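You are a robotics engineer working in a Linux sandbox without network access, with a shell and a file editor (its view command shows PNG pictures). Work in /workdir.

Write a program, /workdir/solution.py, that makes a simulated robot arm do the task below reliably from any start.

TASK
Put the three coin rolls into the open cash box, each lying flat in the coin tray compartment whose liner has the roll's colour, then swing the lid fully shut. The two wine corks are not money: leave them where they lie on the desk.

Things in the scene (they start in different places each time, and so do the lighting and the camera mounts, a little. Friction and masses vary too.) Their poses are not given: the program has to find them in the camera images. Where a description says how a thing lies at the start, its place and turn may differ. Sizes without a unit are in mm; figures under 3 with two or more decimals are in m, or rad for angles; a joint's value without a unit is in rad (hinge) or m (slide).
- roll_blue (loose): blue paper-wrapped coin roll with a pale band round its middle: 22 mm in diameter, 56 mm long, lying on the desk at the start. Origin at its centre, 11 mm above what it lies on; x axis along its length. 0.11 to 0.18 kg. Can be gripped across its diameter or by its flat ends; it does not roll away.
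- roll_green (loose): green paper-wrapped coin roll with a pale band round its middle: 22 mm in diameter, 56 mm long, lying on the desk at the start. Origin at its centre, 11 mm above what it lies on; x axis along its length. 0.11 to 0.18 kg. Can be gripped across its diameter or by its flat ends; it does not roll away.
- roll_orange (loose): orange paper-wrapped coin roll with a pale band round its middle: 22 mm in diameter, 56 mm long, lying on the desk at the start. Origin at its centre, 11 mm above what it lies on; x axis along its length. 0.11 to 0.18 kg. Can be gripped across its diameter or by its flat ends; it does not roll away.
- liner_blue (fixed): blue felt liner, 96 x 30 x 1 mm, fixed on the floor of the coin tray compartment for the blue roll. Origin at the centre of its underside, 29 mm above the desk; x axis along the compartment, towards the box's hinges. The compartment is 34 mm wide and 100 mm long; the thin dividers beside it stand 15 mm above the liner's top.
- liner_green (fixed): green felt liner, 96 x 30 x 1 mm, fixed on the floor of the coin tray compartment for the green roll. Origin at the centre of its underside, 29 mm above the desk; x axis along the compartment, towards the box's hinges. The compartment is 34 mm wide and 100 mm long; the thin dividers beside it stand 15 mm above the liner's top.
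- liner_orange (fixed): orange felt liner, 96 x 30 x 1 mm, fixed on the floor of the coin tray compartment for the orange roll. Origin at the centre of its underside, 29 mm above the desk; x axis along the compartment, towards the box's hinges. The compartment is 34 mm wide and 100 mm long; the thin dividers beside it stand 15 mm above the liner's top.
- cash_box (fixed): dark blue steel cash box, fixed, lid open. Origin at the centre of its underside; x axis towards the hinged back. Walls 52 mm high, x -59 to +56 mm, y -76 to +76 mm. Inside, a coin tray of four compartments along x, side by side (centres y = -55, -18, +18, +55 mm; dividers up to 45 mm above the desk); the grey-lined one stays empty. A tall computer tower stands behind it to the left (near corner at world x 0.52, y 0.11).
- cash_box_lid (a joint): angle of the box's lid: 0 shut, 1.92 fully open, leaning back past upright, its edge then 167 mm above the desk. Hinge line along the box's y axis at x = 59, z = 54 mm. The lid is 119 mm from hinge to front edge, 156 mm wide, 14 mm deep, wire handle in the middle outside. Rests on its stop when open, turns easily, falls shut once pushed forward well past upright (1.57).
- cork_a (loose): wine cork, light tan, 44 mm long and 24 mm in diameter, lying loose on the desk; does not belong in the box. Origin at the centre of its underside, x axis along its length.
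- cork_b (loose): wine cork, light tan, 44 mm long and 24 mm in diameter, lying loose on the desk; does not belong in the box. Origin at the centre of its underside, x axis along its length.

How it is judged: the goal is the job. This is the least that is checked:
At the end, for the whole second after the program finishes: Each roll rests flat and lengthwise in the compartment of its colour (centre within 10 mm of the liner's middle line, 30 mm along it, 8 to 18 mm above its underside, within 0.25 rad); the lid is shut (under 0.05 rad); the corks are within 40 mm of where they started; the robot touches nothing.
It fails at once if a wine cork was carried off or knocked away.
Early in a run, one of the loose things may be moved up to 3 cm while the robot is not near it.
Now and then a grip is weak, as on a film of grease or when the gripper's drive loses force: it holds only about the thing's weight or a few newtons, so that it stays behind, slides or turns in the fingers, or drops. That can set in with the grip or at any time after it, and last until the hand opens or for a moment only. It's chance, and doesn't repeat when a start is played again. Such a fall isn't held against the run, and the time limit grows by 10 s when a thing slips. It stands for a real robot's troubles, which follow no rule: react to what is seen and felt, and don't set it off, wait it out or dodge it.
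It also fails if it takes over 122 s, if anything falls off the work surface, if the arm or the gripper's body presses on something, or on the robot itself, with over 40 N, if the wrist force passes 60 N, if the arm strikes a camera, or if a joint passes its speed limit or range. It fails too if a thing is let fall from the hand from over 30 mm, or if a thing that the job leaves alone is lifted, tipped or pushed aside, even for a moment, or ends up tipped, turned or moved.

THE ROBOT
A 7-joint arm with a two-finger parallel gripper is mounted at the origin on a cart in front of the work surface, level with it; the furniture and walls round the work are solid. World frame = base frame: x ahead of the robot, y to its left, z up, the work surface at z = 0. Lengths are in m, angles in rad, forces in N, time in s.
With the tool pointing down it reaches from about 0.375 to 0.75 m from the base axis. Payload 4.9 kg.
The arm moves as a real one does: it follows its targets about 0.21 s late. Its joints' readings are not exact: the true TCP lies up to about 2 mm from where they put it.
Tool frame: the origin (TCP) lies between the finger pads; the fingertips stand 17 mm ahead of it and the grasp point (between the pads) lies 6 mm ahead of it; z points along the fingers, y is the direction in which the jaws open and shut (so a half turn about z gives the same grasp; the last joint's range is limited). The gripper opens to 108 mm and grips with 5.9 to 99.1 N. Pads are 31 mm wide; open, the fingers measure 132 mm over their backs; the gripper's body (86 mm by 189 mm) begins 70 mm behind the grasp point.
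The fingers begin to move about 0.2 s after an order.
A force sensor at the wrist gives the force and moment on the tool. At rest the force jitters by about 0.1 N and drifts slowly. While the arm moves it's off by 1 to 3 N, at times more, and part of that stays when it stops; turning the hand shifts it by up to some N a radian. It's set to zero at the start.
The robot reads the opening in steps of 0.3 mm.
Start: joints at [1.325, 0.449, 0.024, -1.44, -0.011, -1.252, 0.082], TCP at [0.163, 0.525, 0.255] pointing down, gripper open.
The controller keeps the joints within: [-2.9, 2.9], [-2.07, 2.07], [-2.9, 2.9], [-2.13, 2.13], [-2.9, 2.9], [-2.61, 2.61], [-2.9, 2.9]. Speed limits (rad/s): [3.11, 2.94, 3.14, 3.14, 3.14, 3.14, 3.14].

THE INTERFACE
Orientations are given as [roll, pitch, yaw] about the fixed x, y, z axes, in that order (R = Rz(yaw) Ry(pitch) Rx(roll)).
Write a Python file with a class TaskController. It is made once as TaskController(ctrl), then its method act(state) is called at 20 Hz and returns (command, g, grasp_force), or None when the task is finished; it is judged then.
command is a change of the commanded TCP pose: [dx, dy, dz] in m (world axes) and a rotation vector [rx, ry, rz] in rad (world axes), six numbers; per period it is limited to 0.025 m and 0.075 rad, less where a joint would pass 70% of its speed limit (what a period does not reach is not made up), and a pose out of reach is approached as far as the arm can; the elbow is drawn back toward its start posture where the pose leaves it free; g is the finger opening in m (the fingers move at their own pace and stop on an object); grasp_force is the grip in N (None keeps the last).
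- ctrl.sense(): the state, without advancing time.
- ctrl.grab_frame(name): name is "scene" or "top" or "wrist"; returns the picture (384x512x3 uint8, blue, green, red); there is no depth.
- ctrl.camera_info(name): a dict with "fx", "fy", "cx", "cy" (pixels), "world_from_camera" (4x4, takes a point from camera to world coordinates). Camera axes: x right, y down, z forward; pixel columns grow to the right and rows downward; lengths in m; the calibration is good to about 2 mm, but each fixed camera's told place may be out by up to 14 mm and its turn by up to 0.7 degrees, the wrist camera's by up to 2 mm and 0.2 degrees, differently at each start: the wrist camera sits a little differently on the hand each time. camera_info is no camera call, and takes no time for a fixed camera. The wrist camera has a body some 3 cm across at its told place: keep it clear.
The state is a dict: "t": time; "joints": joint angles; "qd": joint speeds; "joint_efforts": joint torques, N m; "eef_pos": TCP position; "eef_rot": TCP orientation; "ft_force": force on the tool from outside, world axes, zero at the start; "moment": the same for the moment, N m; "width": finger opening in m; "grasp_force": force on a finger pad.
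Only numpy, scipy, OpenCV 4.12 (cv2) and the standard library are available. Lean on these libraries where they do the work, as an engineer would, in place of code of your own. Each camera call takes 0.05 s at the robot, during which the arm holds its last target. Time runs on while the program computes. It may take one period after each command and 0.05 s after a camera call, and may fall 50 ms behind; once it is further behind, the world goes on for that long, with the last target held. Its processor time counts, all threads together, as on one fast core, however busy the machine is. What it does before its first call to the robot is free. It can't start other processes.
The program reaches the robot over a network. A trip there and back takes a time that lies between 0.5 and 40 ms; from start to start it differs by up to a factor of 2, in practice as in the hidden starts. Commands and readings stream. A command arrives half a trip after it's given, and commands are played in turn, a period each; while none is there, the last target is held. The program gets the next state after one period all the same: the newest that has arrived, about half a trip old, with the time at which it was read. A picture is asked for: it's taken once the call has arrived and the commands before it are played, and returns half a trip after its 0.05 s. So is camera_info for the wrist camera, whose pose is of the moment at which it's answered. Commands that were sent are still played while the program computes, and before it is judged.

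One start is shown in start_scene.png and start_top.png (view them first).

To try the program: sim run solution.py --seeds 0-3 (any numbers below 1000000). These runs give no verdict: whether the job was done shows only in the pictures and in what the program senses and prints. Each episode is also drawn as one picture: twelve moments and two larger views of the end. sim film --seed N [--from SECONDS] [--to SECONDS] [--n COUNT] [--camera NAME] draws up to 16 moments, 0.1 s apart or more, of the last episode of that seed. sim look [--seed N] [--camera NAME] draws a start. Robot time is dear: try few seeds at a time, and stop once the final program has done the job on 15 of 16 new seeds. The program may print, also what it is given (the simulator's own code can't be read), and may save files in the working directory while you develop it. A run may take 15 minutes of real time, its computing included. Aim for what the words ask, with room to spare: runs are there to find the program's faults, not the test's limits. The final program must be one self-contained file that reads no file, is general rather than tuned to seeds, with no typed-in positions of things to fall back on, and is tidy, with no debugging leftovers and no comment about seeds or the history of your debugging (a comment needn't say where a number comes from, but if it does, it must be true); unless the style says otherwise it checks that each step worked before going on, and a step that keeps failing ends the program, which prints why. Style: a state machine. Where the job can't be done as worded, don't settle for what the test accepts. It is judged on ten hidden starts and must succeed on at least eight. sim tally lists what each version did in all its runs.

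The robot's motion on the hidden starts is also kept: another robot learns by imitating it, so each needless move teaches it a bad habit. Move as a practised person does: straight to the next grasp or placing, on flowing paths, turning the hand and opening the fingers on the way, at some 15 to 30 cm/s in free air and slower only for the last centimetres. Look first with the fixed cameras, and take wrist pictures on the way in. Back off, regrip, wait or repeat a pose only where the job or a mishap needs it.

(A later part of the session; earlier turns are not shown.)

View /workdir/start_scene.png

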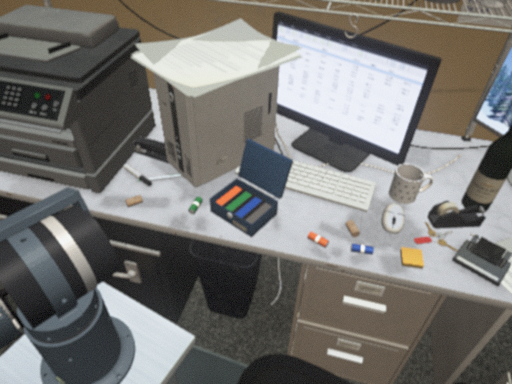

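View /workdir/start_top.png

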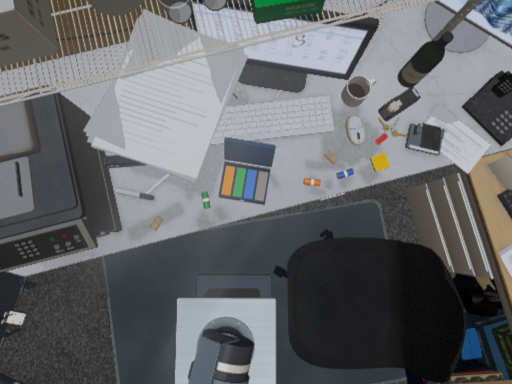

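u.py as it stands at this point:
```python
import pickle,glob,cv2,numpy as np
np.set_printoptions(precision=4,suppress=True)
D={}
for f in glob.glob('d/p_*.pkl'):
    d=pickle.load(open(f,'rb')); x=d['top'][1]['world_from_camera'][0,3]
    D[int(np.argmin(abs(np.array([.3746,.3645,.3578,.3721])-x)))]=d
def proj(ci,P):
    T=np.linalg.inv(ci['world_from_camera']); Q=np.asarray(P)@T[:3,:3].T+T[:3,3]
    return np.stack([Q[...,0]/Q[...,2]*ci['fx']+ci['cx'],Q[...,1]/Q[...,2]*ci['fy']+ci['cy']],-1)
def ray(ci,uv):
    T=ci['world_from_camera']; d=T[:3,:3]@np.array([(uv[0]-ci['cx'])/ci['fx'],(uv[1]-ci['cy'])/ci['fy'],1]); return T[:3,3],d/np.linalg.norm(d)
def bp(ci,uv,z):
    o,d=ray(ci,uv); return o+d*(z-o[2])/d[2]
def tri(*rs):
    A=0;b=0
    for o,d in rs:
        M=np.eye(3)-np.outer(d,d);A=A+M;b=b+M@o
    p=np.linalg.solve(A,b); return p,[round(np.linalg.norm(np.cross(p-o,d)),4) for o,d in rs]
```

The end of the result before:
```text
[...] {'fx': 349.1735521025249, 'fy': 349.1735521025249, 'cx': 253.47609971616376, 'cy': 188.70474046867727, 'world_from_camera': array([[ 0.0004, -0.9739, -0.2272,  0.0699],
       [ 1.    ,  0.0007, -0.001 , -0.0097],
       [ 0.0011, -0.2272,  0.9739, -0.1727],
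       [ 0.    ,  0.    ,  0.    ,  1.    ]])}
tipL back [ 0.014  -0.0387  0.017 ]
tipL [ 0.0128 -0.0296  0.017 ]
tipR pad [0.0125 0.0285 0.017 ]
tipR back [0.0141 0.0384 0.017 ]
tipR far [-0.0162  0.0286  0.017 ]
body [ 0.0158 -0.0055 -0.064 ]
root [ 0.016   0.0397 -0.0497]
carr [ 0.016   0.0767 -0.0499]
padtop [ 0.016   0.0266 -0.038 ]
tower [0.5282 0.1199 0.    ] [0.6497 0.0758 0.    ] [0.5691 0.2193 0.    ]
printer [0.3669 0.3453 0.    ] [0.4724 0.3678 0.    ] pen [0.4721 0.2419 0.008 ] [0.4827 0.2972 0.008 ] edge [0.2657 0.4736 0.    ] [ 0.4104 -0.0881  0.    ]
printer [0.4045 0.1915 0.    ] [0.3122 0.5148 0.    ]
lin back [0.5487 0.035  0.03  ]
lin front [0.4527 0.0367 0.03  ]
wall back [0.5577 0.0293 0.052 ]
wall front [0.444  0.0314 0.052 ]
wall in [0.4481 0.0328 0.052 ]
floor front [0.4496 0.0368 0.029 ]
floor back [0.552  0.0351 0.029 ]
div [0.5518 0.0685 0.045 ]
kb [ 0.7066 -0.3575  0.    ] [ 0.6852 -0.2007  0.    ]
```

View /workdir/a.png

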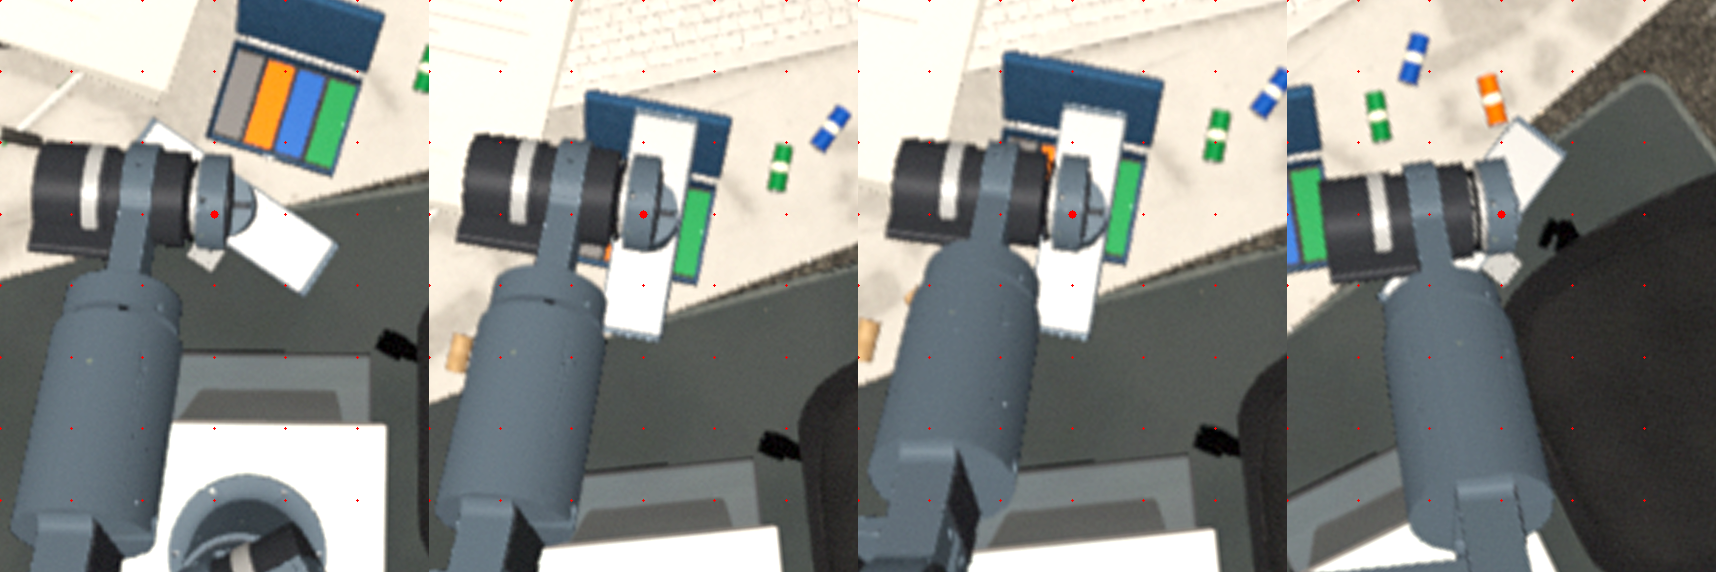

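```bash
cd /workdir; cat > k.py <<'E'
from u import *
from scipy.spatial.transform import Rotation as Rot
from scipy.optimize import least_squares
import itertools
L,S=pickle.load(open('d/e.pkl','rb'))
W=lambda i,uv,z:bp(S[i]['wrist'][1],uv,z)
f=lambda p:(np.array(p)-1)/3
pts=[(W(5,(141,182),.019),(896,615),(895,522)),(W(5,(128,98),.019),(988,620),(964,495)),(W(5,(238,80),.019),(1009,686),(1005,557)),(W(1,(269,123),.012),(430,604),(533,683)),(W(1,(336,110),.012),(508,606),(595,657)),(W(1,(122,108),0),(290,570),(385,697)),(W(4,(286,140),.052),(724,640),(795,634))]
C={}
for k,n in ((1,'scene'),(2,'top')):
    def mk(x):
        c=dict(D[0][n][1]);T=c['world_from_camera'].copy();T[:3,:3]=Rot.from_rotvec(x[:3]).as_matrix()@T[:3,:3];T[:3,3]+=x[3:];c['world_from_camera']=T;return c
    r=least_squares(lambda x:np.r_[np.ravel([proj(mk(x),p[0])-f(p[k]) for p in pts])*2,x/.007],np.zeros(6));print(r.x,r.fun);C[n]=mk(r.x)
for n,a,b in [('paper near',(562,247),(610,553)),('paper neartop',(556,220),(608,543)),('paper left',(368,143),(297,447)),('paper left2',(375,105),(272,400)),('paper right',(884,117),(771,172)),('paper right2',(880,90),(771,172)),('lidL',(730,380),(700,424)),('lidR',(856,447),(848,465)),('printer top',(215,205),(270,660)),('printer top b',(383,68),(200,290)),('panel top',(190,245),(262,675)),('panel bot',(160,365),(305,755))]:
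    print(n,*tri(ray(C['scene'],f(a)),ray(C['top'],f(b))))
def corner(x,y,yaw,lx,ly,z0,z1):
    R=Rot.from_euler('z',yaw).as_matrix();return np.array([x,y,0])+R@[lx/2,ly/2,(z0+z1)/2],R,np.array([lx,ly,z1-z0])/2
B=[corner(.52,.115,-.36,.32,.17,0,.355),corner(.488,.058,-.35,.34,.28,.35,.375),corner(.366,.34,.24,.4,.45,0,.29),corner(.40,.335,.24,.36,.45,.29,.37)]
def draw(im,ci,B):
    for c,R,h in B:
        sg=np.array(list(itertools.product((-1,1),repeat=3)));uv=proj(ci,c+(sg*h)@R.T)*3+1
        for i in range(8):
            for j in range(i):
                if abs(sg[i]-sg[j]).sum()==2: cv2.line(im,tuple(uv[i].astype(int)),tuple(uv[j].astype(int)),(0,0,255))
s=S[7];p=s['st']['eef_pos'];R=Rot.from_euler('xyz',s['st']['eef_rot']).as_matrix()
Rz=Rot.from_euler('z',np.arctan2(p[1],p[0])).as_matrix()
B+=[(p+R@[0,0,-.132],R,np.array([.03,.0945,.068])),(p+R@[-.043,0,-.1],R,np.array([.013,.016,.036])),(p+Rz@[0,.055,.35],Rz,np.array([.036,.07,.036]))]
o=[]
for n in C:
    im=cv2.resize(s[n][0],None,fx=3,fy=3,interpolation=cv2.INTER_CUBIC);draw(im,C[n],B);o.append(im[:800,:1300])
cv2.imwrite('a.png',np.vstack(o))
E
python3 k.py
```

View /workdir/a.png

```text
[-0.0163 -0.0102  0.0142  0.0077  0.0131 -0.0127] [ 2.9591  1.0369 -4.525  -4.8651  1.4947  2.8709  0.8357  0.0267  0.3199
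  2.0775  0.8149  0.0016 -2.005  -1.2141 -2.3274 -1.451   2.0248  1.104
  1.8763 -1.8166]
[-0.0026  0.0033  0.0173 -0.0036  0.001  -0.0113] [ 2.3789  0.6496 -5.4473 -3.9381  1.4591  1.824   0.2876 -0.1779  1.2586
  0.5537  0.3856 -0.4509 -0.3817  1.622  -0.3671  0.4647  2.4752 -0.5175
  0.149  -1.6144]
paper near [0.4869 0.0635 0.3468] [np.float64(0.0012), np.float64(0.0012)]
paper neartop [0.4909 0.0651 0.3663] [np.float64(0.0017), np.float64(0.0017)]
paper left [0.57   0.3241 0.3451] [np.float64(0.0003), np.float64(0.0003)]
paper left2 [0.6043 0.3402 0.3631] [np.float64(0.001), np.float64(0.001)]
paper right [ 0.8072 -0.0596  0.3521] [np.float64(0.0024), np.float64(0.0024)]
paper right2 [ 0.7952 -0.0596  0.3795] [np.float64(0.0026), np.float64(0.0026)]
lidL [0.634  0.0051 0.1619] [np.float64(0.0013), np.float64(0.0013)]
lidR [ 0.5959 -0.139   0.1606] [np.float64(0.0015), np.float64(0.0015)]
printer top [0.3983 0.3264 0.3612] [np.float64(0.0042), np.float64(0.0042)]
printer top b [0.6965 0.4106 0.3538] [np.float64(0.0036), np.float64(0.0036)]
panel top [0.3842 0.3474 0.3293] [np.float64(0.0006), np.float64(0.0006)]
panel bot [0.3155 0.3342 0.2625] [np.float64(0.0011), np.float64(0.0011)]
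```

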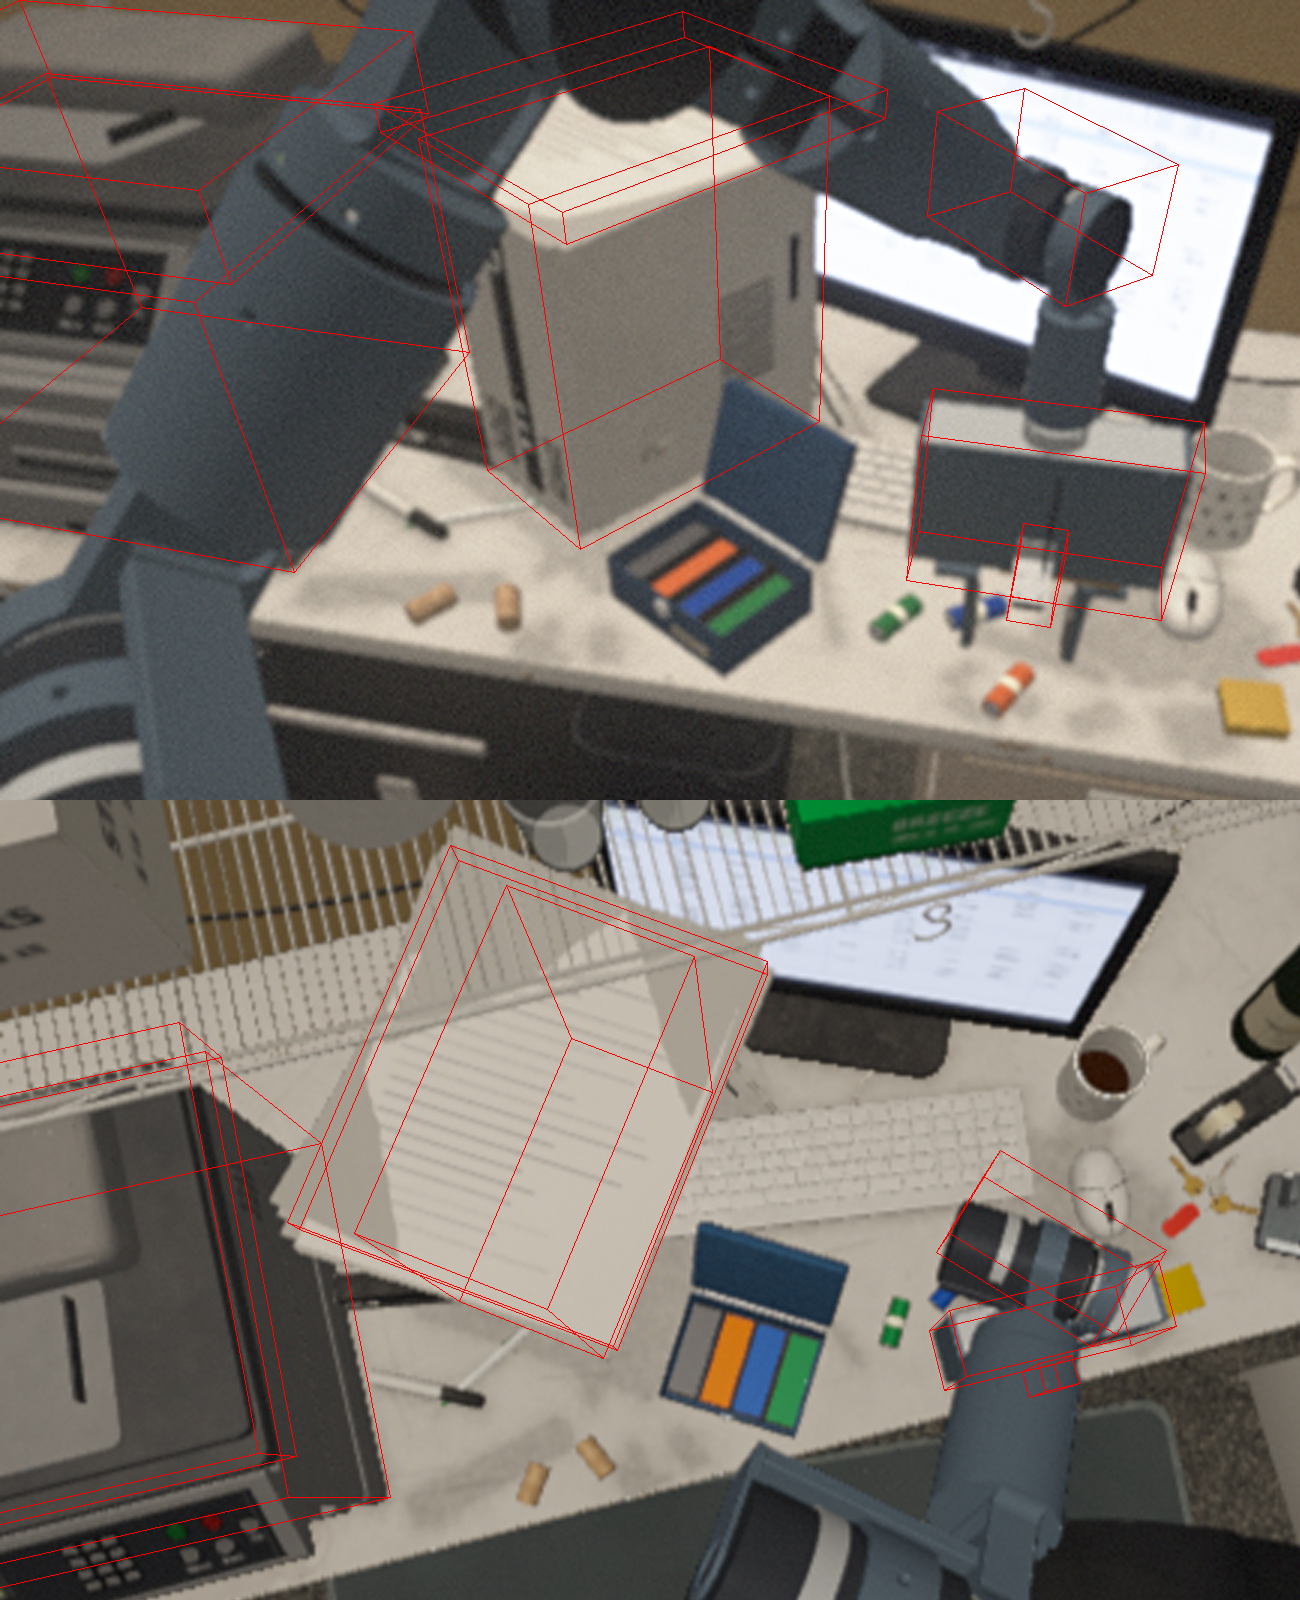

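```bash
cd /workdir; cat > solution.py <<'E'
"""Sort three coin rolls into the cash box by colour, then swing its lid shut.

The top camera gives the layout and the wrist camera refines it on the way in.
Grips and paths are picked by testing a box model of the hand against the scene.
A roll is taken by its flat ends where there is room, since the fingers then let
it down deepest into its compartment, and across its diameter otherwise.

Units are m, rad, N and s. A hand pose is [x, y, z, lean_x, lean_y, yaw]: the tool
points down, is turned by yaw, then leaned by a horizontal rotation vector.
"""
import itertools
from collections import Counter, deque, namedtuple
from enum import Enum, auto

import cv2
import numpy as np
from scipy.interpolate import BSpline, interp1d
from scipy.optimize import least_squares
from scipy.spatial.transform import Rotation

PERIOD = 0.05
UP = np.array([0.0, 0.0, 1.0])

# Rolls and cash box.
COLOURS = ("blue", "green", "orange")
ROLL_RADIUS, ROLL_LENGTH = 0.011, 0.056
SLOT_Y = (-0.055, -0.0183, 0.0183, 0.055)
LINER_X, LINER_Z, DIVIDER_Z, WALL_Z = -0.0015, 0.030, 0.045, 0.052
HINGE, LID_OPEN = np.array([0.059, 0.0, 0.054]), 1.92

# Hand and motion.
FINGERTIP = 0.017
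GRIP_FORCE = 30.0
RELEASE_GAP = 0.003              # per finger
MAX_TWIST = 2.45                 # hand yaw relative to the arm's heading
FREE_SPEED, LANDING_SPEED, PUSH_SPEED = 0.28, 0.05, 0.13
TURN_SPEED, ACCELERATION = 1.25, 0.8
TOUCH_FORCE, BUMP_FORCE = 8.0, 18.0
MAX_TRIES = 4

# Vision.
MM = 0.001                       # pixel size of a plan view
EXPOSURE_AGE = 0.05              # a picture's age relative to the state read just after it
HSV_RANGE = {
    "blue": ((104, 125, 60), (125, 255, 255)),
    "green": ((52, 95, 45), (88, 255, 255)),
    "orange": ((5, 160, 90), (22, 255, 255)),
    "cork": ((7, 55, 80), (24, 150, 255)),
    "pale": ((0, 0, 95), (180, 125, 255)),
}
DESK_CENTRE, DESK_HALF = (0.53, -0.10), (0.24, 0.46)    # the desk within reach


# ---------------------------------------------------------------- geometry

Solid = namedtuple("Solid", "centre axes half")
Roll = namedtuple("Roll", "centre axis")


def turn(axis, angle):
    return Rotation.from_euler(axis, angle).as_matrix()


def unit(v):
    return v / np.linalg.norm(v, axis=-1, keepdims=True)


def heading(v):
    return np.arctan2(v[1], v[0])


def smoothstep(u):
    u = np.clip(u, 0.0, 1.0)
    return u * u * (3 - 2 * u)


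def frame_along(axis):
    """Axes with x along `axis` and z as nearly down as that allows."""
    side = unit(np.array([axis[1], -axis[0], 0.0]))
    return np.column_stack([axis, side, np.cross(axis, side)])


def attitude(pose):
    """The tool's orientation in one pose or an array of poses."""
    lean = pose[..., 3:6] * [1, 1, 0]
    angles = pose[..., 3:6] * [0, 0, 1] + [np.pi, 0, 0]
    return Rotation.from_rotvec(lean) * Rotation.from_euler("xyz", angles)


def make_poses(positions, axes):
    """Poses from TCP positions and tool axes, yaw within a half turn of the arm's heading."""
    swing = np.cross(-UP, axes[:, :, 2])
    lean = swing / np.sinc(np.arccos(np.clip(-axes[:, 2, 2], -1, 1)) / np.pi)[:, None]
    yaw = heading(Rotation.from_rotvec(-lean).apply(axes[:, :, 0]).T)
    arm = heading(positions.T)
    return np.column_stack([positions, lean[:, :2], arm + (yaw - arm + np.pi) % (2 * np.pi) - np.pi])


def block(origin, axes, x, y, z):
    """The solid spanning the given x, y and z ranges of a frame."""
    low, high = np.array([x, y, z]).T
    return Solid(origin + axes @ (low + high) / 2, axes, (high - low) / 2)


def keep_out(x, y, yaw, depth, width, z):
    return block(np.array([x, y, 0.0]), turn("z", yaw), (0, depth), (0, width), z)


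# Room taken by the fixed furniture, each piece from its near right corner.
FURNITURE = [
    keep_out(0.520, 0.110, -0.36, 0.33, 0.18, (0.0, 0.350)),      # computer tower
    keep_out(0.486, 0.058, -0.35, 0.34, 0.30, (0.342, 0.372)),    # papers on the tower
    keep_out(0.362, 0.338, 0.24, 0.40, 0.45, (0.0, 0.330)),       # printer
    keep_out(0.392, 0.335, 0.24, 0.36, 0.45, (0.330, 0.368)),     # printer's top
    keep_out(0.312, 0.330, 0.24, 0.06, 0.45, (0.210, 0.280)),     # printer's sloping panel
    keep_out(0.335, 0.335, 0.24, 0.04, 0.45, (0.280, 0.305)),
    keep_out(0.463, 0.241, -0.19, 0.018, 0.13, (0.0, 0.018)),     # marker pen
    keep_out(0.700, -0.360, 0.12, 0.13, 0.43, (0.0, 0.025)),      # keyboard
    keep_out(0.650, -0.475, 0.15, 0.11, 0.065, (0.0, 0.040)),     # mouse
]


def roll_solid(roll):
    return Solid(roll.centre, frame_along(roll.axis), np.array([ROLL_LENGTH / 2, ROLL_RADIUS, ROLL_RADIUS]))


def hand_solids(poses, opening):
    """The hand in each pose, as arrays indexed [pose, part]. Parts 0 and 1 are the fingers."""
    parts = np.array([
        [(0, 0.006, -0.0235), (0.0155, 0.006, 0.0405)],
        [(0, -0.006, -0.0235), (0.0155, 0.006, 0.0405)],
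        [(0, 0, -0.057), (0.017, 0.050, 0.007)],            # finger slides
        [(0, 0, -0.132), (0.038, 0.0945, 0.068)],           # body
        [(-0.045, 0, -0.120), (0.015, 0.018, 0.056)],       # plug and cable
        [(0.070, -0.010, -0.173), (0.020, 0.020, 0.020)],   # camera
        [(0, 0, -0.260), (0.026, 0.026, 0.060)],            # wrist
        [(0, 0, -0.350), (0.048, 0.074, 0.036)],            # wrist motor, jutting to the arm's left
    ])
    local, half = (np.tile(parts[:, i], (len(poses), 1, 1)) for i in (0, 1))
    local[:, 0, 1] += opening / 2
    local[:, 1, 1] -= opening / 2
    half[:, 2, 1] += opening / 2
    tool = attitude(poses).as_matrix()
    centre = poses[:, None, :3] + local @ tool.transpose(0, 2, 1)
    axes = np.repeat(tool[:, None], len(parts), axis=1)
    left = unit(np.cross(centre[:, -1] * [1, 1, 0], tool[:, :, 2]))
    centre[:, -1] += 0.054 * left
    axes[:, -1] = np.stack([np.cross(left, tool[:, :, 2]), left, tool[:, :, 2]], axis=-1)
    return Solid(centre, axes, half)


def clearance(poses, opening, obstacles, parts=slice(None), far=0.03):
    """Gap from each hand part to the nearest obstacle, by separating axes: [pose, part]."""
    hand = Solid(*(a[:, parts] for a in hand_solids(poses, opening)))
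    things = Solid(*map(np.array, zip(*obstacles)))
    bounds = [(np.abs(s.axes) @ s.half[..., None])[..., 0] for s in (hand, things)]
    offset = things.centre - hand.centre[:, :, None]
    i, j, k = np.nonzero((np.abs(offset) - bounds[0][:, :, None] - bounds[1] < far).all(axis=-1))
    a, b = hand.axes[i, j], things.axes[k]
    faces_a, faces_b = a.transpose(0, 2, 1), b.transpose(0, 2, 1)
    edges = unit(np.cross(faces_a[:, :, None], faces_b[:, None]).reshape(-1, 9, 3) + 1e-9)
    normals = np.concatenate([faces_a, faces_b, edges], axis=1)
    gaps = (np.abs(normals @ offset[i, j, k][..., None])
            - np.abs(normals @ a) @ hand.half[i, j][..., None]
            - np.abs(normals @ b) @ things.half[k][..., None])
    result = np.full(hand.centre.shape[:2], far)
    np.minimum.at(result, (i, j), gaps[..., 0].max(axis=1))
    return result


def crowding(gap, wanted):
    """0 for a gap as wide as wanted, 1 at contact."""
    return np.maximum(0.0, 1 - gap / wanted) ** 2


class CashBox:
    """The cash box at a given place on the desk."""

    def __init__(self, x, y, yaw):
        self.place = np.array([x, y, yaw])
        self.origin, self.axes = np.array([x, y, 0.0]), turn("z", yaw)

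    def to_world(self, points):
        return self.origin + np.asarray(points) @ self.axes.T

    def to_local(self, points):
        return (points - self.origin) @ self.axes

    def tray(self, margin=0.0):
        """Floor, walls and dividers, thickened sideways by `margin`."""
        length, width = (-0.059, 0.056), (-0.076, 0.076)
        spans = [(length, width, LINER_Z),
                 ((-0.059, -0.0555), width, WALL_Z), ((0.0525, 0.056), width, WALL_Z),
                 (length, (-0.076, -0.0725), WALL_Z), (length, (0.0725, 0.076), WALL_Z)]
        spans += [(length, (y - 0.0013, y + 0.0013), DIVIDER_Z) for y in (-0.0367, 0.0, 0.0367)]
        grow = np.array([-margin, margin])
        return [block(self.origin, self.axes, x + grow, y + grow, (0, top)) for x, y, top in spans]

    def lid(self):
        return block(self.to_world(HINGE), self.axes @ turn("y", LID_OPEN),
                     (-0.119, 0), (-0.078, 0.078), (-0.002, 0.013))


# ---------------------------------------------------------------- vision

class View:
    """A picture with the camera's pose at the moment it was taken."""

    def __init__(self, image, info, world_from_camera):
        self.image = image
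        self.eye = world_from_camera[:3, 3]
        lens = np.array([[info["fx"], 0, info["cx"]], [0, info["fy"], info["cy"]], [0, 0, 1]])
        self.projection = lens @ np.linalg.inv(world_from_camera)[:3]

    def pixel(self, points):
        p = np.asarray(points) @ self.projection[:, :3].T + self.projection[:, 3]
        return p[..., :2] / p[..., 2:]


def slide_to_height(points, eye, z):
    """Where the lines of sight from `eye` through `points` reach height z."""
    return eye + (points - eye) * (z - eye[..., 2:]) / (points - eye)[..., 2:]


class PlanView:
    """Part of a picture, redrawn to scale as if all of it lay at height z."""

    def __init__(self, view, centre, half, z):
        self.corner = np.array([centre[0] - half[0], centre[1] - half[1], z])
        plane = np.column_stack([(MM, 0, 0, 0), (0, MM, 0, 0), (*self.corner, 1)])
        size = (round(2 * half[0] / MM), round(2 * half[1] / MM))
        image = cv2.warpPerspective(view.image, view.projection @ plane, size,
                                    flags=cv2.INTER_LINEAR | cv2.WARP_INVERSE_MAP)
        self.hsv = cv2.cvtColor(image, cv2.COLOR_BGR2HSV)

    def mask(self, name, thinnest=5):
        return cv2.morphologyEx(cv2.inRange(self.hsv, *HSV_RANGE[name]), cv2.MORPH_OPEN, disc(thinnest))

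    def to_world(self, pixels):
        return self.corner + np.asarray(pixels) @ np.eye(2, 3) * MM


def disc(size):
    return cv2.getStructuringElement(cv2.MORPH_ELLIPSE, (size, size))


def white_balance(image):
    """Remove the light's tint, taking the bright, nearly colourless pixels for grey."""
    pixels = image[::6, ::6].reshape(-1, 3).astype(float)
    value = pixels.max(axis=1)
    grey = pixels[(value > 100) & (value < 250) & (pixels.min(axis=1) > 0.72 * value)]
    if len(grey) < 100:
        return image
    tint = np.median(grey / grey.mean(axis=1, keepdims=True), axis=0)
    return cv2.transform(image, np.diag(1 / tint))


def blobs(mask, smallest, largest):
    """Pixel coordinates of each connected region with an area in the given range."""
    count, labels, stats, _ = cv2.connectedComponentsWithStats(mask)
    for label in range(1, count):
        x, y, w, h, area = stats[label]
        if smallest <= area <= largest:
            yield np.argwhere(labels[y:y + h, x:x + w] == label)[:, ::-1] + (x, y)


def oblong(pixels):
    """Centre, long direction, length and width of the rectangle with a region's moments."""
    variances, directions = np.linalg.eigh(np.cov(pixels.T))
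    width, length = np.sqrt(12 * np.abs(variances))
    return pixels.mean(axis=0), directions[:, 1], length, width


def find_roll(view, colour, centre, half, z):
    """Look for a pale band between two coloured halves, taking it to be at height z.

    Returns the roll (or None) and whether its whole outline was seen. Without the
    outline, as on its own liner, the band alone gives a rougher pose.
    """
    plan = PlanView(view, centre, half, z)
    wrapper = plan.mask(colour)
    bridged = cv2.morphologyEx(wrapper, cv2.MORPH_CLOSE, disc(21))
    bands = cv2.morphologyEx(bridged & ~wrapper & plan.mask("pale", 1), cv2.MORPH_OPEN, disc(4))
    outlines = list(blobs(bridged, 750, 1800))
    probes = np.array(list(itertools.product((-19, -15, -11, 11, 15, 19), (-4, 0, 4))))
    found = []
    for band in blobs(bands, 60, 420):
        middle, across, band_length, _ = oblong(band)
        along, whole = np.array([across[1], -across[0]]), False
        for outline in outlines:
            mean, direction, length, width = oblong(outline)
            if np.linalg.norm(mean - middle) < 3 and 48 < length < 70 and 15 < width < 30:
                coloured = outline[wrapper[outline[:, 1], outline[:, 0]] > 0]
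                ahead = (coloured - mean) @ direction > 0
                if 0.44 < ahead.mean() < 0.56:
                    ends = coloured[ahead].mean(axis=0), coloured[~ahead].mean(axis=0)
                    middle, along, whole = np.mean(ends, axis=0), unit(ends[0] - ends[1]), True
        spots = (middle + probes @ [along, (-along[1], along[0])]).astype(np.float32)
        cover = cv2.remap(wrapper, spots[None], None, cv2.INTER_NEAREST).mean() / 255
        if cover > 0.8 and (whole or 15 < band_length < 32):
            found.append((whole, cover, middle, along))
    if not found:
        return None, False
    whole, _, middle, along = max(found, key=lambda f: f[:2])
    point, axis = plan.to_world(middle), np.append(along, 0.0)
    # The visible surface is nearer to the camera than the axis, so it appears shifted lengthwise.
    slope = np.tan(np.arcsin(unit(point - view.eye) @ axis))
    return Roll(point - np.pi / 4 * ROLL_RADIUS * slope * axis, axis), whole


def settle_roll(roll, eye, supports):
    """Slide a seen roll along the line of sight to where it rests on the desk or on `supports`."""
    heights = np.arange(ROLL_RADIUS, 0.066, 0.002)
    centres = slide_to_height(roll.centre, eye, heights[:, None])
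    stations, slopes = np.linspace(-0.022, 0.022, 12), np.linspace(-0.8, 0.8, 33)
    points = centres[:, None] + stations[:, None] * roll.axis
    floor = np.zeros(points.shape[:2])
    for solid in supports:
        outside = np.abs((points - solid.centre) @ solid.axes)[..., :2] - solid.half[:2]
        over = outside.max(axis=-1) < 0.005
        floor[over] = np.maximum(floor[over], solid.centre[2] + solid.half[2])
    rest = (floor[:, None] - slopes[:, None] * stations).max(axis=-1) + ROLL_RADIUS
    i = np.argmin(np.abs(rest.min(axis=1) - heights) + 0.1 * heights)
    return Roll(centres[i], unit(roll.axis + slopes[rest[i].argmin()] * UP))


def find_corks(view, centre, half):
    plan = PlanView(view, centre, half, 0.012)
    for blob in blobs(plan.mask("cork", 9), 700, 1600):
        middle, along, length, width = oblong(blob)
        if 38 < length < 58 and 18 < width < 33:
            yield Solid(plan.to_world(middle), turn("z", heading(along)), np.array([0.024, 0.014, 0.013]))


def liner_regions(plan, colour, smallest):
    """Regions of a liner's colour, less the darker pixels, which may be the box's blue steel."""
    mask, value = plan.mask(colour), plan.hsv[..., 2]
    if mask.any():
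        mask[value < 0.72 * np.percentile(value[mask > 0], 95)] = 0
    return list(blobs(cv2.morphologyEx(mask, cv2.MORPH_OPEN, disc(9)), smallest, 3800))


def find_box(view):
    """The box and each colour's compartment (its y in the box), or None."""
    plan = PlanView(view, DESK_CENTRE, DESK_HALF, LINER_Z)
    centres, directions = [], []
    for colour in COLOURS:
        shapes = [s for s in map(oblong, liner_regions(plan, colour, 1700)) if 80 < s[2] < 112 and s[3] < 38]
        if len(shapes) != 1:
            return None
        centres.append(plan.to_world(shapes[0][0]))
        directions.append(shapes[0][1])
    yaw = heading(sum(d * np.sign(d @ directions[0]) for d in directions))

    # Three liners can fit the four compartments in several ways; the dark lid tells which is right.
    fits = []
    for angle, slots in itertools.product((yaw, yaw + np.pi), itertools.permutations(SLOT_Y, 3)):
        origins = centres - np.array([(LINER_X, y, LINER_Z) for y in slots]) @ turn("z", angle).T
        if np.ptp(origins, axis=0).max() < 0.012:
            box = CashBox(*origins.mean(axis=0)[:2], angle)
            lid = box.lid()
            grid = np.array(list(itertools.product((-0.5, 0, 0.5), np.linspace(-0.9, 0.9, 10), (0,))))
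            spots = view.pixel(lid.centre + (grid * lid.half) @ lid.axes.T).astype(np.float32)
            brightness = cv2.remap(view.image, spots[None], None, cv2.INTER_LINEAR).mean()
            fits.append((brightness, box, dict(zip(COLOURS, slots))))
    return min(fits, key=lambda f: f[0])[1:] if fits else None


def fit_box(box, sight_lines):
    """Move the box so that every line of sight to a liner hits it, clear of dividers and walls.

    Each row of `sight_lines` is: point (3), eye (3), compartment y, weight.
    """
    points, eyes, slot, weight = np.split(sight_lines, [3, 6, 7], axis=1)
    middle = np.column_stack([np.full(len(slot), LINER_X), slot])
    gates = [(slide_to_height(points, eyes, z), centre, half) for z, centre, half in (
        (LINER_Z, middle, (0.047, 0.014)),
        (DIVIDER_Z, middle, (0.054, 0.0165)),
        (WALL_Z, (LINER_X, 0.0), (0.053, 0.0715)))]

    def residuals(place):
        trial = CashBox(*place)
        outside = [np.abs(trial.to_local(p)[:, :2] - centre) - half for p, centre, half in gates]
        misses = weight * np.maximum(0.0, np.max(outside, axis=0))
        return np.append(misses, (place - box.place) * [0.1, 0.1, 0.01]) / MM

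    return CashBox(*least_squares(residuals, box.place, loss="soft_l1", x_scale=[1, 1, 15],
                                  ftol=1e-4, max_nfev=25).x)


class Scene:
    """What is known of the box, the rolls and the corks."""

    def __init__(self, box, slots, rolls, corks):
        self.box, self.slots, self.rolls, self.corks = box, slots, rolls, corks
        self.top_error = np.zeros(3)     # shift that makes the top camera agree with the wrist camera
        self.seen_close = set()          # roll colours and cork indices measured by the wrist camera
        self.box_sights = deque(maxlen=4)

    def loose_things(self, without=None):
        return self.corks + [roll_solid(roll) for colour, roll in self.rolls.items() if colour != without]

    def obstacles(self, without=None):
        return FURNITURE + self.box.tray() + [self.box.lid()] + self.loose_things(without)

    def liner_centre(self, colour):
        return self.box.to_world((LINER_X, self.slots[colour], LINER_Z))

    def is_at_box(self, colour):
        roll = self.rolls.get(colour)
        return roll is not None and (np.abs(self.box.to_local(roll.centre)[:2]) < (0.075, 0.09)).all()

    def is_seated(self, colour):
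        roll = self.rolls[colour]
        offset = np.abs((roll.centre - self.liner_centre(colour)) @ self.box.axes)
        return (offset < (0.027, 0.009, 0.016)).all() and abs(roll.axis @ self.box.axes[:, 0]) > np.cos(0.3)

    def refine_box(self, view, weight):
        """Fit the box to the empty liners in a wrist picture."""
        rows = []
        for colour in (c for c in COLOURS if not self.is_at_box(c)):
            centre = self.liner_centre(colour)
            plan = PlanView(view, centre, (0.08, 0.06), LINER_Z)
            for region in liner_regions(plan, colour, 750):
                if np.linalg.norm(plan.to_world(region.mean(axis=0)) - centre) < 0.045:
                    hull = plan.to_world(cv2.convexHull(region.astype(np.int32))[:, 0])
                    rows += [(*point, *view.eye, self.slots[colour], weight) for point in hull]
        if not rows:
            return
        self.box_sights.append(np.array(rows))
        box = fit_box(self.box, np.vstack(self.box_sights))
        shift, self.box = box.origin - self.box.origin, box
        self.top_error += shift
        for things, keys in ((self.rolls, list(self.rolls)), (self.corks, range(len(self.corks)))):
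            for key in set(keys) - self.seen_close:
                things[key] = things[key]._replace(centre=things[key].centre + shift)

    def sight_roll(self, view, colour, centre, half, z):
        roll, whole = find_roll(view, colour, centre, half, z)
        if roll is not None:
            roll = settle_roll(roll, view.eye, self.box.tray() + self.loose_things(colour))
        return roll, whole

    def track(self, view, close):
        """Follow the things on the desk. A distant picture only counts where one has clearly moved."""
        def update(things, key, seen):
            if close:
                self.seen_close.add(key)
            if close or np.linalg.norm(seen.centre - things[key].centre) > 0.012:
                things[key] = seen

        for colour in (c for c in self.rolls if not self.is_at_box(c)):
            roll, whole = self.sight_roll(view, colour, self.rolls[colour].centre, (0.09, 0.09), ROLL_RADIUS)
            if whole:
                update(self.rolls, colour, roll)
        for i, cork in enumerate(self.corks):
            for seen in find_corks(view, cork.centre, (0.08, 0.08)):
                if i == np.argmin([np.linalg.norm(seen.centre - c.centre) for c in self.corks]):
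                    update(self.corks, i, seen)


# ---------------------------------------------------------------- planning

# width: of the roll between the pads. gap: room beside each pad on the way down.
# pitch: the roll's turn about the jaw axis. hold: the roll's centre in the tool frame.
Grip = namedtuple("Grip", "width gap pitch hold")
Choice = namedtuple("Choice", "cost pose grip")


def holding_poses(centre, axes, leans, grips):
    """Hand poses holding a roll at `centre` along each of `axes`, leaned about that axis."""
    angles = [(lean, grip.pitch, np.pi / 2 * (grip.width == ROLL_LENGTH)) for lean, grip in zip(leans, grips)]
    side = unit(np.cross(axes, UP))
    tool = np.stack([axes, side, np.cross(axes, side)], axis=-1) @ turn("XYZ", angles)
    return make_poses(centre - np.einsum("nij,nj->ni", tool, [grip.hold for grip in grips]), tool)


def posture_cost(poses):
    twist = np.abs(poses[:, 5] - heading(poses.T))
    return np.where(twist > MAX_TWIST, np.inf, 0.1 * twist + 3 * np.linalg.norm(poses[:, 3:5], axis=1))


def turning_cost(yaw_a, yaw_b):
    return 0.6 * np.abs(yaw_a - yaw_b)


def placing_options(scene, colour, grip):
    """Poses for letting the roll go in its compartment, each as low as the fingers allow, and their costs."""
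    # With the jaws along the compartment the hand must tilt away from the open lid.
    tilts = (0.06, 0.10, 0.14) if grip.width == ROLL_LENGTH else (0.0,)
    sign, tilt, lean = np.array(list(itertools.product((1, -1), tilts, (0.0, 0.1, 0.2, 0.3)))).T
    axes = sign[:, None] * np.column_stack([np.cos(tilt), 0 * tilt, np.sin(tilt)]) @ scene.box.axes.T
    seat = scene.box.to_world((-0.005, np.clip(scene.slots[colour], -0.0525, 0.0525), LINER_Z + ROLL_RADIUS))
    poses = holding_poses(seat, axes, sign * lean, [grip] * len(axes))
    opening = grip.width + 2 * RELEASE_GAP

    rises = np.arange(0.003, 0.024, 0.001)
    trials = (poses[:, None] + rises[:, None] * np.eye(6)[2]).reshape(-1, 6)
    beneath = scene.box.tray(margin=0.002)[1:] + scene.loose_things(colour)
    gaps = clearance(trials, opening, beneath, parts=slice(2), far=0.002).min(axis=1)
    free = gaps.reshape(len(poses), -1) > 0.0015
    rise = rises[free.argmax(axis=1)]
    poses[:, 2] += rise

    lid_gap = clearance(poses, opening, [scene.box.lid()]).min(axis=1)
    room = clearance(poses, opening, FURNITURE).min(axis=1)
    cost = posture_cost(poses) + 150 * rise + 6 * crowding(lid_gap, 0.010) + 6 * crowding(room, 0.020)
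    return poses, np.where(free.any(axis=1) & (np.minimum(lid_gap, room) > 0.002), cost, np.inf)


def choose_placing(scene, colour, grip, yaw):
    poses, cost = placing_options(scene, colour, grip)
    cost = cost + turning_cost(poses[:, 5], yaw)
    return poses[cost.argmin()] if np.isfinite(cost.min()) else None


def grip_options(in_box):
    """Ways to take a roll: (grip, lean about the roll's axis, cost)."""
    gaps = ((0.009, 0.0), (0.005, 0.6)) + ((0.003, 1.5),) * in_box
    depths = ((0.0195, 0.0),) + ((0.023, 1.0),) * in_box
    for (gap, gap_cost), side in itertools.product(gaps, (0, 1, -1)):
        cost = gap_cost + 1.5 * abs(side)
        for (depth, depth_cost), lean in itertools.product(depths, (0, 0.12, -0.12, 0.24, -0.24, 0.36, -0.36)):
            yield Grip(ROLL_LENGTH, gap, 0.0, (0.006 * side, 0, depth)), lean, cost + depth_cost
        for pitch, lean in itertools.product((0.0, 0.2, -0.2), (0, 0.1, -0.1)):
            yield Grip(2 * ROLL_RADIUS, gap, pitch, (0.009 * side, 0, 0.013)), lean, cost + 1.0


def choose_grasp(scene, colour, yaw, placings):
    """The cheapest grasp, counting the placing that must follow it, or None if there is no room.

    `placings` caches the placing options by the kind of grip.
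    """
    roll, in_box = scene.rolls[colour], int(scene.is_at_box(colour))
    grips, leans, cost = zip(*list(grip_options(in_box)) * 2)
    axes = np.repeat([roll.axis, -roll.axis], len(grips) // 2, axis=0)
    poses = holding_poses(roll.centre, axes, leans, grips)
    openings = np.array([grip.width + 2 * grip.gap for grip in grips])
    gaps = clearance(poses, openings, scene.obstacles(colour), far=0.022)
    fingers, body = gaps[:, :2].min(axis=1), gaps[:, 2:].min(axis=1)
    cost = cost + posture_cost(poses) + turning_cost(poses[:, 5], yaw)
    cost += 8 * crowding(fingers, 0.012) + 8 * crowding(body, 0.022)
    cost[(fingers < 0.0005) | (body < 0.0005)] = np.inf
    kinds = [(grip.width, grip.pitch) for grip in grips]
    for kind in set(kinds):
        if (colour, kind) not in placings:
            placings[colour, kind] = placing_options(scene, colour, grips[kinds.index(kind)])
        ends, end_cost = placings[colour, kind]
        alike = np.array([k == kind for k in kinds])
        cost[alike] += (end_cost + turning_cost(ends[:, 5], poses[alike, 5:])).min(axis=1)
    best = cost.argmin()
    return Choice(cost[best], poses[best], grips[best]) if np.isfinite(cost[best]) else None


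def choose_lid_stroke(scene, yaw):
    """Start and end pose of the stroke in which the shut fingers tip the lid over from behind."""
    box = scene.box
    quarter, lean, y = np.array(list(itertools.product(range(4), (0, 0.15, 0.3, 0.45), (-0.035, -0.052)))).T
    tool = box.axes @ turn("XZX", np.column_stack([lean, quarter * np.pi / 2, np.full(len(y), np.pi)]))
    stroke = []
    for x, z in ((0.140, 0.195), (0.140, 0.148), (0.080, 0.146), (0.020, 0.144)):
        tips = box.to_world(np.column_stack([np.full(len(y), x), y, np.full(len(y), z)]))
        stroke.append(make_poses(tips - FINGERTIP * tool[:, :, 2], tool))
    room = np.min([clearance(poses, 0.0, FURNITURE).min(axis=1) for poses in stroke], axis=0)
    start, end = stroke[1], stroke[-1]
    best = np.argmin(posture_cost(start) + turning_cost(start[:, 5], yaw) + 10 * crowding(room, 0.025))
    return start[best], end[best]


def arch(start, goal, height, bulge, window, lift, count):
    """Poses on a curve that rises (if `lift`), crosses at `height` and comes straight down on `goal`.

    It bows towards the robot by `bulge`; the hand turns during the `window` share of the way.
    """
    a, b = start[:3], goal[:3]
    over_a = np.append(a[:2], max(height, a[2] + 0.03)) if lift else a
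    over_b = np.append(b[:2], max(height, b[2] + 0.03))
    middle = (over_a + over_b) / 2
    middle[:2] -= bulge * unit(middle[:2] * [1, 0.3])
    points = [a, a + 0.015 * UP] * lift + [over_a, middle, over_b, b + 0.015 * UP, b]
    knots = np.r_[0, 0, np.linspace(0, 1, len(points) - 1), 1, 1]
    curve = BSpline(knots, points, 2)(np.linspace(0, 1, 200))
    travelled = np.r_[0, np.cumsum(np.linalg.norm(np.diff(curve, axis=0), axis=1))]
    s = np.linspace(0, travelled[-1], count)
    first = 0.025 * lift
    share = (s - first) / max(travelled[-1] - 0.035 - first, 0.01)
    share = np.clip((share - window[0]) / (window[1] - window[0]), 0, 1)
    turned = (share + smoothstep(share))[:, None] / 2
    return np.hstack([interp1d(travelled, curve, axis=0)(s), start[3:] + turned * (goal - start)[3:]])


def choose_path(start, goal, opening, obstacles, lift, load_depth=0.0):
    """The quickest arch with room round the hand and its load, or None if all of them collide."""
    heights = (0.105, 0.135, 0.175, 0.215, 0.24)
    if not lift and np.linalg.norm((goal - start)[:2]) < 0.06:
        heights = (min(start[2] - 0.005, heights[0]),) + heights
    shapes = sorted(
        ((8 * height + 8 * bulge + 1.0 - np.ptp(window), height, bulge, window)
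         for height, bulge, window in itertools.product(
             heights, (0.0, 0.04, 0.09), ((0, 1), (0, 0.6), (0.35, 1)))
         if height > goal[2]))
    best_cost, best = np.inf, None
    for cost, *shape in shapes:
        if cost >= best_cost:
            break
        poses = arch(start, goal, *shape, lift, 36)
        gap = clearance(poses, opening, obstacles, far=0.02).min(axis=1)
        if load_depth:
            lowered = poses - load_depth * np.eye(6)[2]
            load_gap = clearance(lowered, opening / 2, obstacles, parts=slice(2), far=0.02).min(axis=1)
            gap = np.where(np.linalg.norm((poses - goal)[:, :2], axis=1) > 0.004, np.minimum(gap, load_gap), gap)
        # The two ends are as tight as the job makes them; more room is wanted further from them.
        wanted = np.minimum(0.02, np.minimum(*(
            gap[i] + 0.2 * np.linalg.norm((poses - poses[i])[:, :2], axis=1) for i in (0, -1))))
        cost += 200 * max(0.0, np.max(wanted - gap) - 0.002)
        if cost < best_cost and gap.min() > min(0.003, gap[0] - 0.002, gap[-1] - 0.002):
            best_cost, best = cost, shape
    return None if best is None else arch(start, goal, *best, lift, 200)


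def pace(poses, top_speed=FREE_SPEED, first_speed=0.0, landing=True):
    """One target per period along `poses`, within the speed and acceleration limits."""
    steps = np.diff(poses, axis=0)
    ds = np.maximum(np.linalg.norm(steps[:, :3], axis=1), 1e-7)
    bend = np.linalg.norm(np.gradient(steps[:, :3] / ds[:, None], axis=0), axis=1) / ds
    limit = np.minimum(TURN_SPEED * ds / (np.linalg.norm(steps[:, 3:], axis=1) + 1e-9),
                       np.sqrt(1.5 * ACCELERATION / (bend + 1e-9)))
    if landing:
        limit = np.minimum(limit, LANDING_SPEED + 4 * np.maximum(0, ds.sum() - np.cumsum(ds) - 0.012))
    speed = np.r_[first_speed, np.minimum(limit, top_speed)[1:], 0.0]
    for i in range(len(ds)):
        speed[i + 1] = min(speed[i + 1], np.sqrt(speed[i] ** 2 + 2 * ACCELERATION * ds[i]))
    for i in reversed(range(len(ds))):
        speed[i] = min(speed[i], np.sqrt(speed[i + 1] ** 2 + 2 * ACCELERATION * ds[i]))
    times = np.r_[0, np.cumsum(2 * ds / (speed[:-1] + speed[1:]))]
    ticks = np.linspace(0, times[-1], int(np.ceil(times[-1] / PERIOD)) + 1)
    return interp1d(times, poses, axis=0)(ticks[1:])
E
cat > tv.py <<'E'
from u import *
from solution import *
import time
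ci=D[0]['top'][1]
for n,f in enumerate([f'pics/look_{i}.png' for i in list(range(1,7))+list(range(9,21))]+['start_top.png']):
    c=D[n]['top'][1] if n in D else ci
    t=time.process_time();v=View(white_balance(cv2.imread(f)),c,c['world_from_camera'])
    b=find_box(v);rs={k:find_roll(v,k,DESK_CENTRE,DESK_HALF,.011) for k in COLOURS};ck=list(find_corks(v,DESK_CENTRE,DESK_HALF))
    print(n,b and (b[0].place,list(b[1].values())),[(r and r.centre[:2].round(2).tolist(),w) for r,w in rs.values()],len(ck),round(time.process_time()-t,3))
    if b and all(r for r,w in rs.values()):
        sc=Scene(*b,{k:r for k,(r,w) in rs.items()},ck)
        for k in COLOURS:
            t=time.process_time();ch=choose_grasp(sc,k,-1,{});t1=time.process_time()-t
            if not ch: print('  NONE',k);continue
            pl=choose_placing(sc,k,ch.grip,ch.pose[5]);t=time.process_time()
            p=choose_path(ch.pose,pl,ch.grip.width,sc.obstacles(k),True,.014);t2=time.process_time()-t
            p0=choose_path(np.array([.163,.525,.255,0,0,1.27]),ch.pose,ch.grip.width+.018,sc.obstacles(k),False)
            print('   ',k,round(ch.cost,1),ch.grip[:3],ch.grip.hold[0],ch.pose[3:],pl[2:],p is not None and len(pace(p)),p0 is not None and len(pace(p0)),round(t1,3),round(t2,3))
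E
OMP_NUM_THREADS=1 python3 tv.py
```

```text
0 (array([ 0.5221, -0.0378,  5.9834]), [-0.0183, -0.055, 0.0183]) [([0.6, -0.28], True), ([0.57, -0.2], True), ([0.53, -0.32], True)] 2 0.199
    blue 3.6 (0.022, 0.009, 0.0) 0.0 [ 0.     -0.     -0.7419] [ 0.0659  0.0955 -0.0295 -0.2998] 44 91 0.031 0.021
    green 3.3 (0.056, 0.009, 0.0) 0.0 [ 0.2295 -0.0702 -1.8676] [ 0.0682  0.0546 -0.1629 -1.8636] 37 97 0.029 0.02
    orange 3.2 (0.056, 0.009, 0.0) 0.0 [ 0.     -0.     -1.7791] [ 0.0712  0.0546 -0.1629 -1.8636] 51 98 0.027 0.018
1 (array([ 0.5123, -0.1047,  0.2677]), [0.055, -0.0183, 0.0183]) [([0.55, -0.38], True), ([0.46, 0.04], True), ([0.43, 0.14], True)] 2 0.162
    blue 2.5 (0.056, 0.009, 0.0) 0.0 [ 0.     -0.     -1.4597] [ 0.0703  0.037  -0.135  -1.3031] 46 97 0.027 0.004
    green 4.9 (0.056, 0.009, 0.0) 0.0 [ 0.3116 -0.1803 -2.0953] [ 0.0684  0.0264 -0.0964 -1.3031] 38 91 0.032 0.01
    orange 4.7 (0.022, 0.009, 0.0) 0.0 [-0.0991 -0.013   0.1308] [0.0659 0.0964 0.0264 0.2677] 43 61 0.037 0.046
2 (array([ 0.545 , -0.0674,  6.0384]), [0.0183, -0.0183, -0.055]) [([0.63, -0.36], True), ([0.43, 0.11], True), ([0.62, -0.21], True)] 2 0.162
    blue 3.7 (0.022, 0.009, 0.0) 0.0 [ 0.     -0.     -0.3439] [ 0.0659  0.097  -0.0242 -0.2448] 50 98 0.024 0.017
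    green 4.4 (0.056, 0.009, 0.0) 0.0 [-0.0156 -0.119  -0.1304] [ 0.0712  0.0635 -0.1597  1.333 ] 43 60 0.024 0.008
    orange 8.1 (0.022, 0.009, 0.2) 0.0 [ 0.1981 -0.0273  1.4337] [ 0.0737 -0.0485 -0.194  -0.2448] 57 False 0.035 0.098
3 (array([ 0.5241, -0.0556,  0.052 ]), [-0.0183, 0.055, -0.055]) [(None, False), ([0.6, -0.29], True), ([0.42, 0.06], True)] 2 0.189
4 (array([ 0.506 , -0.0031,  6.0569]), [0.0183, 0.055, -0.0183]) [(None, False), ([0.61, -0.18], True), ([0.6, -0.36], True)] 2 0.193
5 (array([ 0.5299, -0.0174,  6.1676]), [-0.055, 0.0183, 0.055]) [(None, False), ([0.64, -0.3], True), ([0.45, 0.25], True)] 2 0.193
6 (array([ 0.5377, -0.0154,  6.1838]), [0.0183, -0.055, -0.0183]) [(None, False), (None, False), (None, False)] 2 0.169
7 (array([ 0.5511, -0.008 ,  6.1349]), [0.055, -0.0183, -0.055]) [([0.65, -0.3], True), ([0.57, -0.23], True), ([0.5, 0.22], True)] 2 0.176
    blue 5.2 (0.056, 0.009, 0.0) 0.0 [ 0.     -0.     -0.1454] [ 0.0734  0.2776 -0.1787  1.4438] 50 91 0.026 0.04
    green 3.5 (0.056, 0.009, 0.0) 0.0 [ 0.     -0.     -2.0012] [ 0.0712  0.0786 -0.1528 -1.712 ] 40 85 0.025 0.007
  NONE orange
8 (array([ 0.5555, -0.0866,  0.1975]), [-0.0183, 0.055, -0.055]) [([0.44, 0.16], True), ([0.42, 0.26], True), ([0.64, -0.23], True)] 2 0.175
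    blue 3.7 (0.056, 0.009, 0.0) 0.0 [-0.0503 -0.109  -0.4322] [ 0.0684  0.0196 -0.0981 -1.3733] 45 63 0.028 0.099
    green 8.7 (0.022, 0.009, 0.2) 0.0 [0.2026 0.0938 2.472 ] [ 0.0717  0.136  -0.1771  0.1874] 66 False 0.033 0.059
    orange 5.4 (0.022, 0.009, 0.0) 0.0 [ 0.     -0.     -1.7736] [ 0.071   0.     -0.      0.1975] 49 False 0.028 0.008
9 (array([ 0.5366, -0.064 ,  0.1525]), [-0.055, 0.0183, -0.0183]) [(None, False), ([0.57, -0.23], True), ([0.62, -0.26], True)] 2 0.201
10 (array([ 0.5532, -0.0272,  6.0963]), [-0.0183, 0.055, -0.055]) [(None, False), ([0.62, -0.36], True), (None, False)] 2 0.165
11 (array([ 0.5165, -0.0364,  5.9881]), [-0.0183, 0.0183, 0.055]) [([0.59, -0.39], True), ([0.42, 0.14], True), ([0.63, -0.29], True)] 2 0.204
    blue 3.7 (0.056, 0.009, 0.0) 0.0 [ 0.     -0.      0.1308] [ 0.0712  0.0554 -0.1627  1.2827] 50 96 0.043 0.024
    green 4.7 (0.056, 0.009, 0.0) 0.0 [-0.1159 -0.0312 -1.3074] [ 0.0712  0.0554 -0.1627 -1.8589] 39 74 0.03 0.037
    orange 4.0 (0.056, 0.009, 0.0) 0.0 [ 0.     -0.     -0.4956] [ 0.0729  0.1518 -0.1905 -1.8519] 57 95 0.027 0.041
12 (array([ 0.5308, -0.0443,  6.0608]), [-0.055, 0.055, 0.0183]) [([0.42, 0.3], True), ([0.6, -0.37], True), ([0.44, 0.19], True)] 2 0.193
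    blue 8.2 (0.056, 0.005, 0.0) 0.006 [ 0.3375  0.1252 -1.2157] [ 0.0688  0.0671 -0.1582 -1.7862] 53 False 0.04 0.036
    green 3.4 (0.056, 0.009, 0.0) 0.0 [ 0.     -0.     -1.1126] [ 0.0729  0.1652 -0.179  -1.7791] 53 96 0.025 0.019
    orange 4.6 (0.056, 0.009, 0.0) 0.0 [ 0.0199 -0.2392  0.0829] [ 0.0712  0.0671 -0.1582  1.3554] 42 59 0.025 0.009
13 (array([ 0.5744, -0.0508,  6.1553]), [0.0183, -0.055, -0.0183]) [(None, False), ([0.38, 0.28], True), (None, False)] 2 0.152
14 (array([ 0.5544, -0.0916,  0.2399]), [-0.0183, -0.055, 0.055]) [([0.54, -0.34], True), ([0.61, -0.26], True), ([0.62, -0.34], True)] 2 0.179
    blue 3.4 (0.056, 0.009, 0.0) 0.0 [ 0.     -0.     -2.2218] [ 0.0684  0.0238 -0.0971 -1.3309] 38 91 0.029 0.005
    green 2.5 (0.056, 0.009, 0.0) 0.0 [ 0.     -0.     -1.6187] [ 0.0682  0.1306 -0.1117 -1.3239] 31 92 0.027 0.005
    orange 3.9 (0.056, 0.009, 0.0) 0.0 [ 0.     -0.     -2.3714] [ 0.0712  0.1306 -0.1117 -1.3239] 47 94 0.029 0.009
15 (array([ 0.5418, -0.0307,  6.0114]), [0.055, -0.055, -0.0183]) [(None, False), ([0.47, 0.11], True), (None, False)] 2 0.191
16 (array([ 0.5539, -0.0244,  6.1939]), [-0.055, 0.055, 0.0183]) [(None, False), ([0.47, 0.24], True), ([0.47, 0.1], True)] 2 0.2
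17 (array([ 0.5535, -0.0647,  6.2214]), [-0.0183, 0.055, 0.0183]) [(None, False), (None, False), ([0.65, -0.34], True)] 2 0.197
18 None [(None, False), (None, False), (None, False)] 2 0.174
```

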